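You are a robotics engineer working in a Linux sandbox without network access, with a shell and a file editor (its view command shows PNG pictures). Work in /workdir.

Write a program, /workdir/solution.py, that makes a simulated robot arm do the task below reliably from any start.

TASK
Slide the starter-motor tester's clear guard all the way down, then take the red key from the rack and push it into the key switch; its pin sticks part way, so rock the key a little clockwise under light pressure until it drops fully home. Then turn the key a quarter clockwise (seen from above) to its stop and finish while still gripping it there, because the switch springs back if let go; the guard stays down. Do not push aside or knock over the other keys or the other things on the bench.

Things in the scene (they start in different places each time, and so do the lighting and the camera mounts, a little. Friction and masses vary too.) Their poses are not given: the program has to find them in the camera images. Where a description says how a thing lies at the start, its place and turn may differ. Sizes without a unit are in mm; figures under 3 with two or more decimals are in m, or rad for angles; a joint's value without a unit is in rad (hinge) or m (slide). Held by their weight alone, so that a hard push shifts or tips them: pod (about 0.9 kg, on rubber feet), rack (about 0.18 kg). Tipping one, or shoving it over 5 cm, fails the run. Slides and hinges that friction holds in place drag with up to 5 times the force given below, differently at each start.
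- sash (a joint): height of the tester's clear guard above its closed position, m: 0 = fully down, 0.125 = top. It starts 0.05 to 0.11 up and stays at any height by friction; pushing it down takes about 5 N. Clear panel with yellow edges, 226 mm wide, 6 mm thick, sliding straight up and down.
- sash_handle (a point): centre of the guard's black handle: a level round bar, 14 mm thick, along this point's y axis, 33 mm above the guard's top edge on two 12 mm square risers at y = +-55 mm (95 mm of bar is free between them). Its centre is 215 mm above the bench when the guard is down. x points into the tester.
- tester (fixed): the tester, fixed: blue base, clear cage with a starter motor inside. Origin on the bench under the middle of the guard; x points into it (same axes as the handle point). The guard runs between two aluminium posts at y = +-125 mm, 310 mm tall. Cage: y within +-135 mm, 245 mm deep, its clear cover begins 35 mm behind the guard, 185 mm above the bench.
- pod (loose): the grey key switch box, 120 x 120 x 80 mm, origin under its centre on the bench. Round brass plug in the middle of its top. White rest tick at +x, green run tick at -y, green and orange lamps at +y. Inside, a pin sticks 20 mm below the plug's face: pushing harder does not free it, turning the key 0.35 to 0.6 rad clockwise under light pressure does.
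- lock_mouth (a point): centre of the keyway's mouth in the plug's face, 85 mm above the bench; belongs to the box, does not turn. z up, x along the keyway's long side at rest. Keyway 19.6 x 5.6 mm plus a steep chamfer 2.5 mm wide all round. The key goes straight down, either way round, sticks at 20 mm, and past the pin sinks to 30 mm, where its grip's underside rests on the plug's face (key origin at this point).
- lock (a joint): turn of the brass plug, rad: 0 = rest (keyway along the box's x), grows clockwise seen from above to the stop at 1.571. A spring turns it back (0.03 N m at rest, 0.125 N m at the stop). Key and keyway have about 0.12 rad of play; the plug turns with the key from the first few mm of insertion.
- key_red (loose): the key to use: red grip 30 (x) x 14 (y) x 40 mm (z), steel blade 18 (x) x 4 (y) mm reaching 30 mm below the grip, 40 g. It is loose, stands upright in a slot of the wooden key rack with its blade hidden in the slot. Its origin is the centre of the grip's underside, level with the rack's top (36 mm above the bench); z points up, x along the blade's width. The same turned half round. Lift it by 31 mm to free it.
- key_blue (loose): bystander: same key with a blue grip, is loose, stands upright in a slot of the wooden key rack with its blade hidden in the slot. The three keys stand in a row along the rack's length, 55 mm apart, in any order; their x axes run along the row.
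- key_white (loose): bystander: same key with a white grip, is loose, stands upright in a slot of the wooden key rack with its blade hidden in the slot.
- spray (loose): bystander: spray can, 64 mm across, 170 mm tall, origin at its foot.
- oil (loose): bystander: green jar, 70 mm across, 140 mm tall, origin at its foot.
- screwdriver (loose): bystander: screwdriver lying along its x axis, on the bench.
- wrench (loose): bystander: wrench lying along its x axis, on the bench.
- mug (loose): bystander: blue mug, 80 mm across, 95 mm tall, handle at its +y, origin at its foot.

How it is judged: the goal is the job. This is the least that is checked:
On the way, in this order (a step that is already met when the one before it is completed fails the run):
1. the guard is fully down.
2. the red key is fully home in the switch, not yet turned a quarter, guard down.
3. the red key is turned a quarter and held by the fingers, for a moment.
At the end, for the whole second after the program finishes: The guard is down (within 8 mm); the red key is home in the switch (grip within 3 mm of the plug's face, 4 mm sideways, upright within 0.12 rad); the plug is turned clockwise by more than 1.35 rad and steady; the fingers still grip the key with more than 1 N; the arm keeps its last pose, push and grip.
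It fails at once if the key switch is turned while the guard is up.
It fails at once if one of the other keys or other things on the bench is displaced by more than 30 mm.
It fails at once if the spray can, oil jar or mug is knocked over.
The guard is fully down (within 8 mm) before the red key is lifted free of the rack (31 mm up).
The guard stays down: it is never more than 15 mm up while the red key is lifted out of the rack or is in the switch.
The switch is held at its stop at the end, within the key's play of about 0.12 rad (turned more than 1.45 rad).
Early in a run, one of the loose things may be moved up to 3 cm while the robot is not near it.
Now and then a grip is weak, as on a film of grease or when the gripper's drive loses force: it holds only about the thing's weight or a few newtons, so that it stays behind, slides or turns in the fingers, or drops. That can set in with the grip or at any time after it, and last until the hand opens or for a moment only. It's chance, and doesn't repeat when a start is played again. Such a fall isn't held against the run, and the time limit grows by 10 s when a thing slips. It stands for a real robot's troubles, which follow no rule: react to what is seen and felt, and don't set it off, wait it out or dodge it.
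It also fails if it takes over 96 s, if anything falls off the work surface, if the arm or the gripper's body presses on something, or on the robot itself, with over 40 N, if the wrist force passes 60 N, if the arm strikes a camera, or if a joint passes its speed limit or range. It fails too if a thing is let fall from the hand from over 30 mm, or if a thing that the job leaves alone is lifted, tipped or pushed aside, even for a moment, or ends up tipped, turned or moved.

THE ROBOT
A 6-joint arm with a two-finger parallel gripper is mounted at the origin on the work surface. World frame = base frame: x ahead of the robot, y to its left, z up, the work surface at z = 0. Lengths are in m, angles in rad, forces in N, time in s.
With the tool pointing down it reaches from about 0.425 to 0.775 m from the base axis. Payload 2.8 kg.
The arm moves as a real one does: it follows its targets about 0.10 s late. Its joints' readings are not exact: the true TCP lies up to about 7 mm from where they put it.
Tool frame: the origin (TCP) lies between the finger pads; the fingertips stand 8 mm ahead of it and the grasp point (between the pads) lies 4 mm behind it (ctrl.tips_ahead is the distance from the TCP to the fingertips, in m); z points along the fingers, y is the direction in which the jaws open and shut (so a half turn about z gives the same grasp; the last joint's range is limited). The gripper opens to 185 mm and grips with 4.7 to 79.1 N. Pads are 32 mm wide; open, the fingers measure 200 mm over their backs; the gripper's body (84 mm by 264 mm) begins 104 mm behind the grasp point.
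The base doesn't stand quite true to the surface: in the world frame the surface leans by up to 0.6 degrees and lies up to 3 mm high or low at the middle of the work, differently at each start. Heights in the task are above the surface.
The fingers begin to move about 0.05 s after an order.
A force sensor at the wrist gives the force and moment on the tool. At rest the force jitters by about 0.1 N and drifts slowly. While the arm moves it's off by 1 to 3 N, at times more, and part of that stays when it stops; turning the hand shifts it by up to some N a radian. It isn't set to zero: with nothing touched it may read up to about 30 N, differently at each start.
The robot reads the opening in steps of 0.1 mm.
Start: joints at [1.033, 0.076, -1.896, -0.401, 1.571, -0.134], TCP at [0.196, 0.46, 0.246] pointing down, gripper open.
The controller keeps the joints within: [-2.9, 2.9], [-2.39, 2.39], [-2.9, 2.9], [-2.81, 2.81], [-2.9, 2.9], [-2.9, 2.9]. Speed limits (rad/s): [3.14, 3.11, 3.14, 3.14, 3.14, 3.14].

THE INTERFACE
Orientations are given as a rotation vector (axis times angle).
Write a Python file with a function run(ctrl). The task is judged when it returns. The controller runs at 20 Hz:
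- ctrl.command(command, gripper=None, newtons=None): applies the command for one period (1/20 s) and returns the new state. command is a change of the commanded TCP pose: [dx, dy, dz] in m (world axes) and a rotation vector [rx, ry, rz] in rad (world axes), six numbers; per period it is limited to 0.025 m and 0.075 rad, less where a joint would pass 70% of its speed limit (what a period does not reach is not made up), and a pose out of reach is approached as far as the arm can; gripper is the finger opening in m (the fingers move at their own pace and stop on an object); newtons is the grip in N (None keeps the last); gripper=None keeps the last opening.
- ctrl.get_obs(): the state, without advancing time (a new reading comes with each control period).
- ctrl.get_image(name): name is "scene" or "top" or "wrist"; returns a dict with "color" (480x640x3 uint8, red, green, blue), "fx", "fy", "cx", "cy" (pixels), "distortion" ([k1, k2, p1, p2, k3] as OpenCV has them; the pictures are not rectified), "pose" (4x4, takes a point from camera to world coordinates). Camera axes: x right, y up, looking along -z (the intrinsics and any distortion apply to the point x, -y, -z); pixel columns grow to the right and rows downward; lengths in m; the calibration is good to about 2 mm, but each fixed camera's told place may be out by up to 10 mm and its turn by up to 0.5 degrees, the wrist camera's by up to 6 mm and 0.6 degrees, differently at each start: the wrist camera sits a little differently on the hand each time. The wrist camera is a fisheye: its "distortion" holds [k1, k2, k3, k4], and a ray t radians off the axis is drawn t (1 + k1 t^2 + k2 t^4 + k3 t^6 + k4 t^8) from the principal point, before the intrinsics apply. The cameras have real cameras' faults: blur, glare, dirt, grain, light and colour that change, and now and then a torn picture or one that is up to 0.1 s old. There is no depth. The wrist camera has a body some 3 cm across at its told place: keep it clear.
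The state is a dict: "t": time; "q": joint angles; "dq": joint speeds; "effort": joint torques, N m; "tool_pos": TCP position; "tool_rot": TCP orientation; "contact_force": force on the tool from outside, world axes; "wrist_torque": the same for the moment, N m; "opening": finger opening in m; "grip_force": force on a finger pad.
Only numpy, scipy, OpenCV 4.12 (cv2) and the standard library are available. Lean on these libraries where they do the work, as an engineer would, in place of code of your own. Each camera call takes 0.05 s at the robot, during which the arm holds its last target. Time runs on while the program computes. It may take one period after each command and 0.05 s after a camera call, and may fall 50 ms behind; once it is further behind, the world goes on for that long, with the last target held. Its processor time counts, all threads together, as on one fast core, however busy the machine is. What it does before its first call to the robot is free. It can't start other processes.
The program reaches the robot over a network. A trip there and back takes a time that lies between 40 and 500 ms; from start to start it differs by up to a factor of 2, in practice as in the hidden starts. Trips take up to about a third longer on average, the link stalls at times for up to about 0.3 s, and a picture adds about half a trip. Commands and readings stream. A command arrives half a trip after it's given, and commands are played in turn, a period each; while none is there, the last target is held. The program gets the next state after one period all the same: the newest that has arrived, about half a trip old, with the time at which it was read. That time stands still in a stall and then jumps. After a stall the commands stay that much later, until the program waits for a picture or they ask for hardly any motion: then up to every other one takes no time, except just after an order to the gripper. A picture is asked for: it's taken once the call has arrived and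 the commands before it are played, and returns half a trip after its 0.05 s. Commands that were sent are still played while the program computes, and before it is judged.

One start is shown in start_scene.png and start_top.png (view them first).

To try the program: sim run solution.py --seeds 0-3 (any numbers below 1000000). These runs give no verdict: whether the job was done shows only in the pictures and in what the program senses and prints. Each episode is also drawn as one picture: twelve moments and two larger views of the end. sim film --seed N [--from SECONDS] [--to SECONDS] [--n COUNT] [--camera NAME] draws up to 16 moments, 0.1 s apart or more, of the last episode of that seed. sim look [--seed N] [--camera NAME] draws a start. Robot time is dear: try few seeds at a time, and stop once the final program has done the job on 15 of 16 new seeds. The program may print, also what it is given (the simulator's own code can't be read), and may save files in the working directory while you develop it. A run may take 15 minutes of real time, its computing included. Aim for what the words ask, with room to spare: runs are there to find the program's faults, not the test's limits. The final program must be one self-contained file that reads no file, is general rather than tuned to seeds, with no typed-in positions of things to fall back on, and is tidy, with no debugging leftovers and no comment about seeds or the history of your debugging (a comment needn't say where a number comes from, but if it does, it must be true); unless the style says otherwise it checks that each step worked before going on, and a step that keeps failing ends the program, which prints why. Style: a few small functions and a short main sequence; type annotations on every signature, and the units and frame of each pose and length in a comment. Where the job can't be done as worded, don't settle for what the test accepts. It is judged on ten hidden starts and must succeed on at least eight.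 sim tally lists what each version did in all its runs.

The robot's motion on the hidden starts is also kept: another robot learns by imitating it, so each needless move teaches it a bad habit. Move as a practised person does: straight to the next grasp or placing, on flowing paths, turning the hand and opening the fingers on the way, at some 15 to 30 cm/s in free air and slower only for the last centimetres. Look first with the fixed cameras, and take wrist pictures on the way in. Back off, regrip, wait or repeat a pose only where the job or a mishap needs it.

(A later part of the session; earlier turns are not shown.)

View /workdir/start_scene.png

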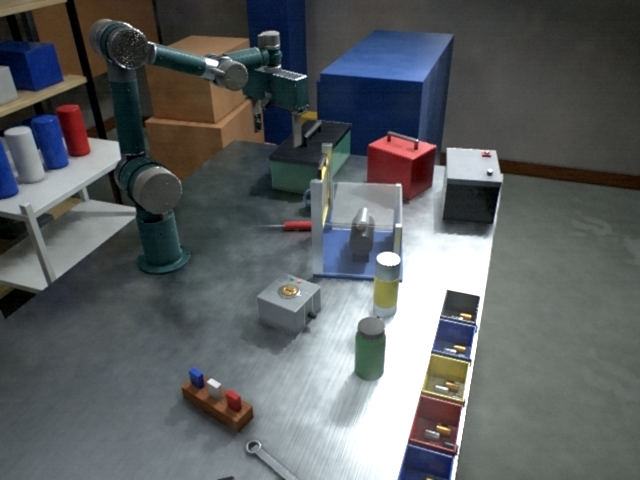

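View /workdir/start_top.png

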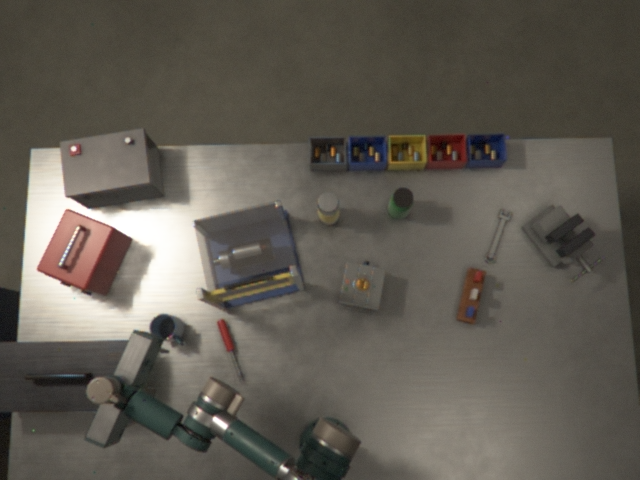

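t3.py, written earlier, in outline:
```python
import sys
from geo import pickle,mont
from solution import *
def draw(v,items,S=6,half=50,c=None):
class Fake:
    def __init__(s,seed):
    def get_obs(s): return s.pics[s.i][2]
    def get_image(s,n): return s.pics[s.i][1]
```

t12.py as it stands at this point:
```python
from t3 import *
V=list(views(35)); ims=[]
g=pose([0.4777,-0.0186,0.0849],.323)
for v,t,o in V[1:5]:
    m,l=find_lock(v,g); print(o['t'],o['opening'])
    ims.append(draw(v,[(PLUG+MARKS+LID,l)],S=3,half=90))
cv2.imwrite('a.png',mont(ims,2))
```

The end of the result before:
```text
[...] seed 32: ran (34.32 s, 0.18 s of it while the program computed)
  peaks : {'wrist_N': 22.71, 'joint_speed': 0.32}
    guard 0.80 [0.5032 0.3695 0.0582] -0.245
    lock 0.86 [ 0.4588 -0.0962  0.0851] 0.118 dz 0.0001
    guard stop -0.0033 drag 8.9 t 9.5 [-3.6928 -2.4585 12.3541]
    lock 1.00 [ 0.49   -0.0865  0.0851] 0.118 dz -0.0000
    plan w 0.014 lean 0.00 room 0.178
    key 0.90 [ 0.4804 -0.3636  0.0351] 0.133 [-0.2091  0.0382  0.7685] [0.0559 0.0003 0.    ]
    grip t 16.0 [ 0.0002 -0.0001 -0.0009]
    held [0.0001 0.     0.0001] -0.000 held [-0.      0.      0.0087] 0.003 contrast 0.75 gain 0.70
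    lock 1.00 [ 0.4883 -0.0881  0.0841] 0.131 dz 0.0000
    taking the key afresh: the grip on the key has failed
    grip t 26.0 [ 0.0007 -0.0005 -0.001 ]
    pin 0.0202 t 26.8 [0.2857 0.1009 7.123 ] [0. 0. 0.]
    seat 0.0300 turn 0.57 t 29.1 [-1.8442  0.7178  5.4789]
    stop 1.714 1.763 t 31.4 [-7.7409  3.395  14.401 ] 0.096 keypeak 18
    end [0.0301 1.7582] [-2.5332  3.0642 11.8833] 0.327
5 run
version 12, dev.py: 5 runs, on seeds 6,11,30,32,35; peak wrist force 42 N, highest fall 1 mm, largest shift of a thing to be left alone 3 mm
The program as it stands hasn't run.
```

```bash
cd /workdir && awk '/^seed 30/{p=1} /^seed 35/{p=0} p' o.log | awk '/seat/{p=1} p' | awk 'NR%2==1' | head -120; cat > t12.py <<'E'
from t3 import *
V=list(views(35)); ims=[]
rack=pose([0.5929,-0.3267,0.0338],-.452)
for v,t,o in V[3:5]:
    ims.append(draw(v,[(RACK,rack),([Part(GRIP,'red')],rack@SLOTS[1])],S=4,half=75))
cv2.imwrite('a.png',mont(ims,2))
E
python3 t12.py
```

View /workdir/a.png

```text
    seat 0.0307 turn 0.39 t 26.2 [-3.7384 -1.635   5.0106]
      26.29 cmd 32.4 0.40 [ -1.   -0.9 -30.7] 0.390 [-5.3 -1.9  8.2] -0.187 0.0138 40
      26.34 cmd 32.4 0.41 [ -1.   -0.9 -30.7] 0.390 [-6.1 -1.8  9.4] -0.181 0.0138 40
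      26.39 cmd 32.4 0.42 [ -1.   -0.9 -30.8] 0.390 [-7.  -1.8 11.1] -0.215 0.0138 40
      26.44 cmd 32.4 0.44 [ -0.9  -0.9 -30.8] 0.390 [-7.8 -1.7 12.8] -0.198 0.0138 40
      26.49 cmd 32.4 0.47 [ -0.9  -0.9 -30.8] 0.390 [-8.7 -1.5 14.4] -0.189 0.0138 40
      26.54 cmd 32.4 0.49 [ -0.7  -0.8 -30.8] 0.393 [-7.9 -1.9 15.5] -0.122 0.0138 40
      26.57 cmd 32.4 0.52 [ -0.5  -0.7 -30.9] 0.397 [-8.7 -2.1 18.6] -0.139 0.0138 40
      26.63 cmd 32.4 0.54 [ -0.2  -0.5 -31.1] 0.408 [-14.5  -2.9  33.7] -0.165 0.0138 40
      26.68 cmd 31.9 0.57 [ -0.   -0.5 -31.2] 0.424 [-18.   -3.2  39.7] -0.208 0.0138 40
      26.68 cmd 31.9 0.59 [ -0.   -0.5 -31.2] 0.424 [-18.   -3.2  39.7] -0.208 0.0138 40
      29.67 cmd 30.0 0.00 [  0.1  -0.1 -30. ] -0.002 [ 0.9 -0.2 -0.8] -0.084 0.0138 40
      29.79 cmd 30.3 0.00 [  0.   -0.1 -30. ] -0.002 [ 0.6 -0.4 -1. ] -0.101 0.0138 40
      29.86 cmd 30.6 0.00 [  0.   -0.1 -30. ] -0.002 [ 0.5 -0.5 -1. ] -0.122 0.0138 40
      29.97 cmd 30.9 0.00 [  0.   -0.1 -30. ] -0.002 [ 0.5 -0.5 -1. ] -0.117 0.0138 40
      30.09 cmd 31.2 0.00 [ -0.1  -0.1 -30. ] -0.002 [ 1.  -0.4 -3.6] -0.102 0.0138 40
      30.18 cmd 31.5 0.00 [ -0.1  -0.1 -30. ] -0.002 [ 1.  -0.4 -3.5] -0.106 0.0138 40
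      30.27 cmd 31.8 0.00 [ -0.1  -0.  -30. ] -0.002 [ 0.8 -1.2 -1.9] -0.099 0.0138 40
      30.39 cmd 32.1 0.00 [ -0.1   0.  -30.1] -0.001 [ 0.6 -2.2  2.5] -0.117 0.0138 40
    pin 0.0301 t 30.4 [ 0.676  -2.5582  4.0199] [ 0. -0.  0.]
      30.44 cmd 32.2 0.01 [ -0.1   0.  -30.1] -0.001 [ 0.7 -2.6  4. ] -0.108 0.0138 40
      30.49 cmd 32.2 0.01 [  0.    0.1 -30.1] -0.001 [-1.2 -2.6  5.6] -0.120 0.0138 40
      30.59 cmd 32.2 0.02 [  0.2   0.1 -30.2] -0.001 [-3.7 -2.4  9.2] -0.140 0.0138 40
      30.64 cmd 32.2 0.04 [  0.2   0.1 -30.2] -0.001 [-4.4 -2.3 10.1] -0.144 0.0138 40
      30.69 cmd 32.2 0.07 [  0.2   0.1 -30.3] -0.001 [-6.  -2.3 11. ] -0.181 0.0138 40
      30.73 cmd 32.2 0.09 [  0.2   0.2 -30.2] 0.000 [-5.3 -2.9 10.3] -0.133 0.0138 40
      30.78 cmd 32.2 0.11 [  0.3   0.2 -30.2] 0.002 [-6.7 -3.3  9.9] -0.153 0.0138 40
      30.83 cmd 32.2 0.14 [  0.5   0.6 -30.2] 0.007 [-4.1 -3.7  3.8] -0.109 0.0138 40
      30.87 cmd 32.2 0.16 [  0.9   1.4 -30.1] 0.015 [-1.  -2.1 -1.9] -0.038 0.0138 40
      30.94 cmd 32.4 0.19 [  1.4   2.3 -30.4] 0.044 [-7.7 -1.6 19.8] -0.016 0.0138 40
      30.98 cmd 32.4 0.21 [  1.5   2.4 -30.5] 0.059 [-10.6  -1.5  28.5] 0.016 0.0138 40
      31.02 cmd 32.1 0.24 [  1.5   2.4 -30.5] 0.083 [-11.2  -1.8  27.1] 0.009 0.0138 40
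      31.07 cmd 31.9 0.26 [  1.5   2.3 -30.5] 0.108 [-11.3  -2.6  26.8] -0.091 0.0138 40
      31.09 cmd 31.7 0.29 [  1.5   2.3 -30.5] 0.116 [-10.8  -2.3  26.6] -0.052 0.0138 40
      31.14 cmd 31.6 0.32 [  1.5   2.3 -30.5] 0.141 [-11.   -2.1  26.6] -0.028 0.0138 40
      31.24 cmd 31.4 0.34 [  1.5   2.3 -30.6] 0.191 [-12.1  -2.6  28.6] -0.077 0.0138 40
      31.28 cmd 31.1 0.37 [  1.5   2.2 -30.5] 0.212 [-11.4  -2.2  26.3] -0.042 0.0138 40
      31.33 cmd 30.9 0.39 [  1.5   2.2 -30.5] 0.237 [-10.   -2.3  23.5] -0.049 0.0138 40
      31.38 cmd 30.9 0.42 [  1.4   2.2 -30.5] 0.262 [-9.6 -3.  21.7] -0.109 0.0138 40
      31.43 cmd 30.9 0.44 [  1.4   2.1 -30.5] 0.287 [-8.3 -3.1 19.5] -0.077 0.0138 40
      31.49 cmd 30.9 0.47 [  1.4   2.1 -30.4] 0.316 [-7.1 -3.4 17.2] -0.100 0.0138 40
      31.54 cmd 30.9 0.49 [  1.3   2.  -30.4] 0.341 [-5.7 -3.4 14.5] -0.082 0.0138 40
      31.57 cmd 30.9 0.52 [  1.3   2.  -30.4] 0.353 [-5.2 -3.6 13.6] -0.101 0.0138 40
      31.64 cmd 30.9 0.54 [  1.2   2.  -30.4] 0.391 [-4.8 -3.6 12. ] -0.113 0.0138 40
      31.68 cmd 30.9 0.57 [  1.2   2.  -30.4] 0.408 [-5.2 -3.7 12.2] -0.120 0.0138 40
      31.73 cmd 30.9 0.59 [  1.2   1.9 -30.4] 0.433 [-5.1 -4.1 12.6] -0.131 0.0138 40
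      31.77 cmd 30.9 0.62 [  1.2   1.9 -30.4] 0.453 [-5.3 -3.8 13.1] -0.086 0.0138 40
      31.82 cmd 30.9 0.64 [  1.2   1.9 -30.4] 0.483 [-5.6 -3.9 12.5] -0.119 0.0138 40
      31.89 cmd 30.9 0.67 [  1.2   1.8 -30.4] 0.516 [-6.1 -3.9 12.5] -0.117 0.0138 40
      31.93 cmd 30.9 0.69 [  1.2   1.8 -30.4] 0.537 [-5.8 -4.3 12.8] -0.112 0.0138 40
      31.98 cmd 30.9 0.72 [  1.2   1.8 -30.4] 0.562 [-6.1 -4.1 13. ] -0.106 0.0138 40
      32.04 cmd 30.9 0.74 [  1.1   1.8 -30.4] 0.591 [-6.4 -4.6 13.5] -0.140 0.0138 40
      32.09 cmd 30.9 0.77 [  1.1   1.7 -30.4] 0.616 [-7.  -4.5 13.4] -0.146 0.0138 40
      32.12 cmd 30.9 0.79 [  1.1   1.7 -30.4] 0.633 [-6.7 -4.5 13.5] -0.120 0.0138 40
      32.17 cmd 30.9 0.82 [  1.1   1.7 -30.5] 0.654 [-7.2 -4.9 13.9] -0.162 0.0138 40
      32.23 cmd 30.9 0.84 [  1.1   1.7 -30.5] 0.683 [-7.3 -5.  14.1] -0.144 0.0138 40
      32.27 cmd 30.9 0.87 [  1.1   1.7 -30.5] 0.708 [-7.9 -5.1 14.2] -0.178 0.0138 40
      32.33 cmd 30.9 0.89 [  1.    1.7 -30.5] 0.737 [-7.7 -5.  14.1] -0.168 0.0138 40
      32.38 cmd 30.9 0.92 [  1.2   1.8 -30.4] 0.762 [-5.4 -5.3 11.2] -0.168 0.0138 40
      32.43 cmd 30.9 0.94 [  1.2   1.8 -30.5] 0.787 [-6.4 -5.  12.9] -0.148 0.0138 40
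      32.48 cmd 30.9 0.97 [  1.2   1.8 -30.5] 0.812 [-6.2 -5.1 11.9] -0.158 0.0138 40
      32.53 cmd 30.9 0.99 [  1.2   1.8 -30.5] 0.837 [-6.2 -4.8 12. ] -0.122 0.0138 40
      32.58 cmd 30.9 1.02 [  1.2   1.8 -30.5] 0.862 [-5.8 -5.  11.8] -0.104 0.0138 40
      32.63 cmd 30.9 1.04 [  1.2   1.8 -30.5] 0.887 [-5.7 -5.2 11.8] -0.099 0.0138 40
      32.69 cmd 30.9 1.07 [  1.3   1.9 -30.5] 0.916 [-5.6 -5.  11.3] -0.095 0.0138 40
      32.73 cmd 30.9 1.09 [  1.3   1.9 -30.5] 0.937 [-5.7 -4.8 11.4] -0.098 0.0138 40
      32.79 cmd 30.9 1.12 [  1.3   1.9 -30.5] 0.966 [-5.7 -4.5 10.5] -0.066 0.0138 40
      32.84 cmd 30.9 1.14 [  1.3   1.9 -30.5] 0.991 [-5.5 -5.  10.7] -0.069 0.0138 40
      32.84 cmd 30.9 1.17 [  1.3   1.9 -30.5] 0.991 [-5.5 -5.  10.7] -0.069 0.0138 40
      32.89 cmd 30.9 1.19 [  1.3   1.9 -30.5] 1.016 [-5.4 -4.9 10.4] -0.042 0.0138 40
      32.99 cmd 30.9 1.21 [  1.3   1.9 -30.5] 1.066 [-5.1 -5.1 10.2] -0.017 0.0138 40
      33.04 cmd 30.9 1.24 [  1.3   1.9 -30.5] 1.091 [-5.6 -5.1 10.1] -0.042 0.0138 40
      33.09 cmd 30.9 1.26 [  1.3   2.  -30.5] 1.116 [-5.2 -5.3  9.6] -0.014 0.0138 40
      33.11 cmd 30.9 1.29 [  1.3   2.  -30.6] 1.125 [-4.9 -5.5  9.6] 0.009 0.0138 40
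      33.16 cmd 30.9 1.31 [  1.3   2.  -30.6] 1.150 [-5.3 -5.3  9.5] 0.002 0.0138 40
      33.23 cmd 30.9 1.34 [  1.3   2.  -30.6] 1.183 [-5.4 -4.8  9. ] 0.016 0.0138 40
      33.26 cmd 30.9 1.36 [  1.3   2.  -30.6] 1.200 [-5.2 -4.9  8.9] 0.042 0.0138 40
      33.33 cmd 30.9 1.39 [  1.3   2.  -30.6] 1.233 [-5.1 -5.1  8.8] 0.042 0.0138 40
      33.38 cmd 30.9 1.41 [  1.3   2.1 -30.6] 1.262 [-5.6 -5.3  8.4] 0.002 0.0138 40
      33.44 cmd 30.9 1.44 [  1.2   2.1 -30.6] 1.291 [-5.3 -4.6  8.8] 0.064 0.0138 40
      33.49 cmd 30.9 1.46 [  1.2   2.1 -30.6] 1.316 [-5.2 -5.3  8.5] 0.076 0.0138 40
      33.54 cmd 30.9 1.49 [  1.2   2.1 -30.6] 1.341 [-5.5 -5.4  9.3] 0.069 0.0138 40
      33.58 cmd 30.9 1.51 [  1.2   2.1 -30.6] 1.362 [-5.3 -4.9  8.1] 0.134 0.0138 40
      33.63 cmd 30.9 1.54 [  1.3   2.3 -30.6] 1.386 [-2.1 -4.1  4.4] 0.283 0.0138 40
      33.68 cmd 30.9 1.56 [  1.3   2.4 -30.5] 1.411 [ 0.7 -3.1  0.5] 0.292 0.0138 40
      33.74 cmd 31.0 1.59 [  1.1   2.5 -30.5] 1.440 [ 0.2 -3.2 -1.1] 0.223 0.0138 40
      33.77 cmd 31.2 1.61 [  1.    2.5 -30.5] 1.453 [ 0.1 -3.2 -2.1] 0.202 0.0138 40
      33.83 cmd 31.3 1.63 [  0.7   2.4 -30.4] 1.482 [ 0.1 -3.1 -3.8] 0.185 0.0138 40
      33.88 cmd 31.5 1.64 [  0.7   2.4 -30. ] 1.507 [-0.5 -3.6 -3.6] 0.157 0.0138 40
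      33.92 cmd 31.6 1.65 [  0.8   2.4 -29.6] 1.532 [-0.3 -3.3 -3.6] 0.206 0.0138 40
      33.99 cmd 31.8 1.66 [  1.    2.4 -29.4] 1.565 [-0.4 -3.5 -2.9] 0.204 0.0138 40
      34.03 cmd 31.9 1.66 [  1.    2.4 -29.4] 1.584 [-0.5 -3.8 -1.1] 0.284 0.0138 40
      34.09 cmd 32.1 1.67 [  1.    2.5 -29.5] 1.606 [-1.1 -3.6  0.5] 0.310 0.0138 40
      34.13 cmd 32.2 1.68 [  1.1   2.6 -29.5] 1.619 [-0.9 -3.5  1. ] 0.335 0.0138 40
      34.18 cmd 32.4 1.68 [  1.2   2.7 -29.5] 1.633 [-1.5 -3.3  1.3] 0.326 0.0138 40
      34.23 cmd 32.5 1.69 [  1.3   2.7 -29.6] 1.643 [-1.1 -2.9  2.4] 0.407 0.0138 40
      34.27 cmd 32.7 1.69 [  1.3   2.6 -29.6] 1.650 [-1.2 -2.6  3.2] 0.412 0.0138 40
      34.30 cmd 32.7 1.70 [  1.3   2.6 -29.6] 1.655 [-0.9 -2.1  4.1] 0.434 0.0138 40
      34.37 cmd 32.7 1.71 [  1.4   2.4 -29.7] 1.665 [-0.8 -1.4  5.8] 0.497 0.0138 40
      34.43 cmd 32.7 1.71 [  1.5   2.3 -29.7] 1.674 [-1.7 -1.1  7.8] 0.547 0.0138 40
    stop 1.674 1.712 t 34.4 [-1.6779 -1.1143  7.8145] 0.216
      34.48 cmd 32.7 1.71 [  1.6   2.3 -29.8] 1.680 [-2.7 -2.1  8.8] 0.544 0.0138 40
      34.54 cmd 32.7 1.71 [  1.7   2.2 -29.8] 1.687 [-2.4 -2.5  8.9] 0.584 0.0138 40
      34.59 cmd 32.7 1.71 [  1.8   2.2 -29.8] 1.693 [-2.3 -2.7  9.1] 0.605 0.0138 40
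      34.64 cmd 32.7 1.71 [  1.8   2.2 -29.8] 1.699 [-1.4 -3.4  7.8] 0.592 0.0138 40
      34.67 cmd 32.7 1.71 [  1.9   2.2 -29.8] 1.702 [-1.2 -3.7  7.1] 0.575 0.0138 40
      34.72 cmd 32.7 1.71 [  1.9   2.2 -29.8] 1.707 [-1.3 -3.7  8.2] 0.555 0.0138 40
      34.74 cmd 32.7 1.71 [  1.9   2.2 -29.8] 1.708 [-1.2 -3.6  8.5] 0.578 0.0138 40
    end [0.0298 1.7079] [-1.1773 -3.6362  8.4674] 0.247
seed 32 drawn, picture: /workdir/pics/film_70_32.png
```

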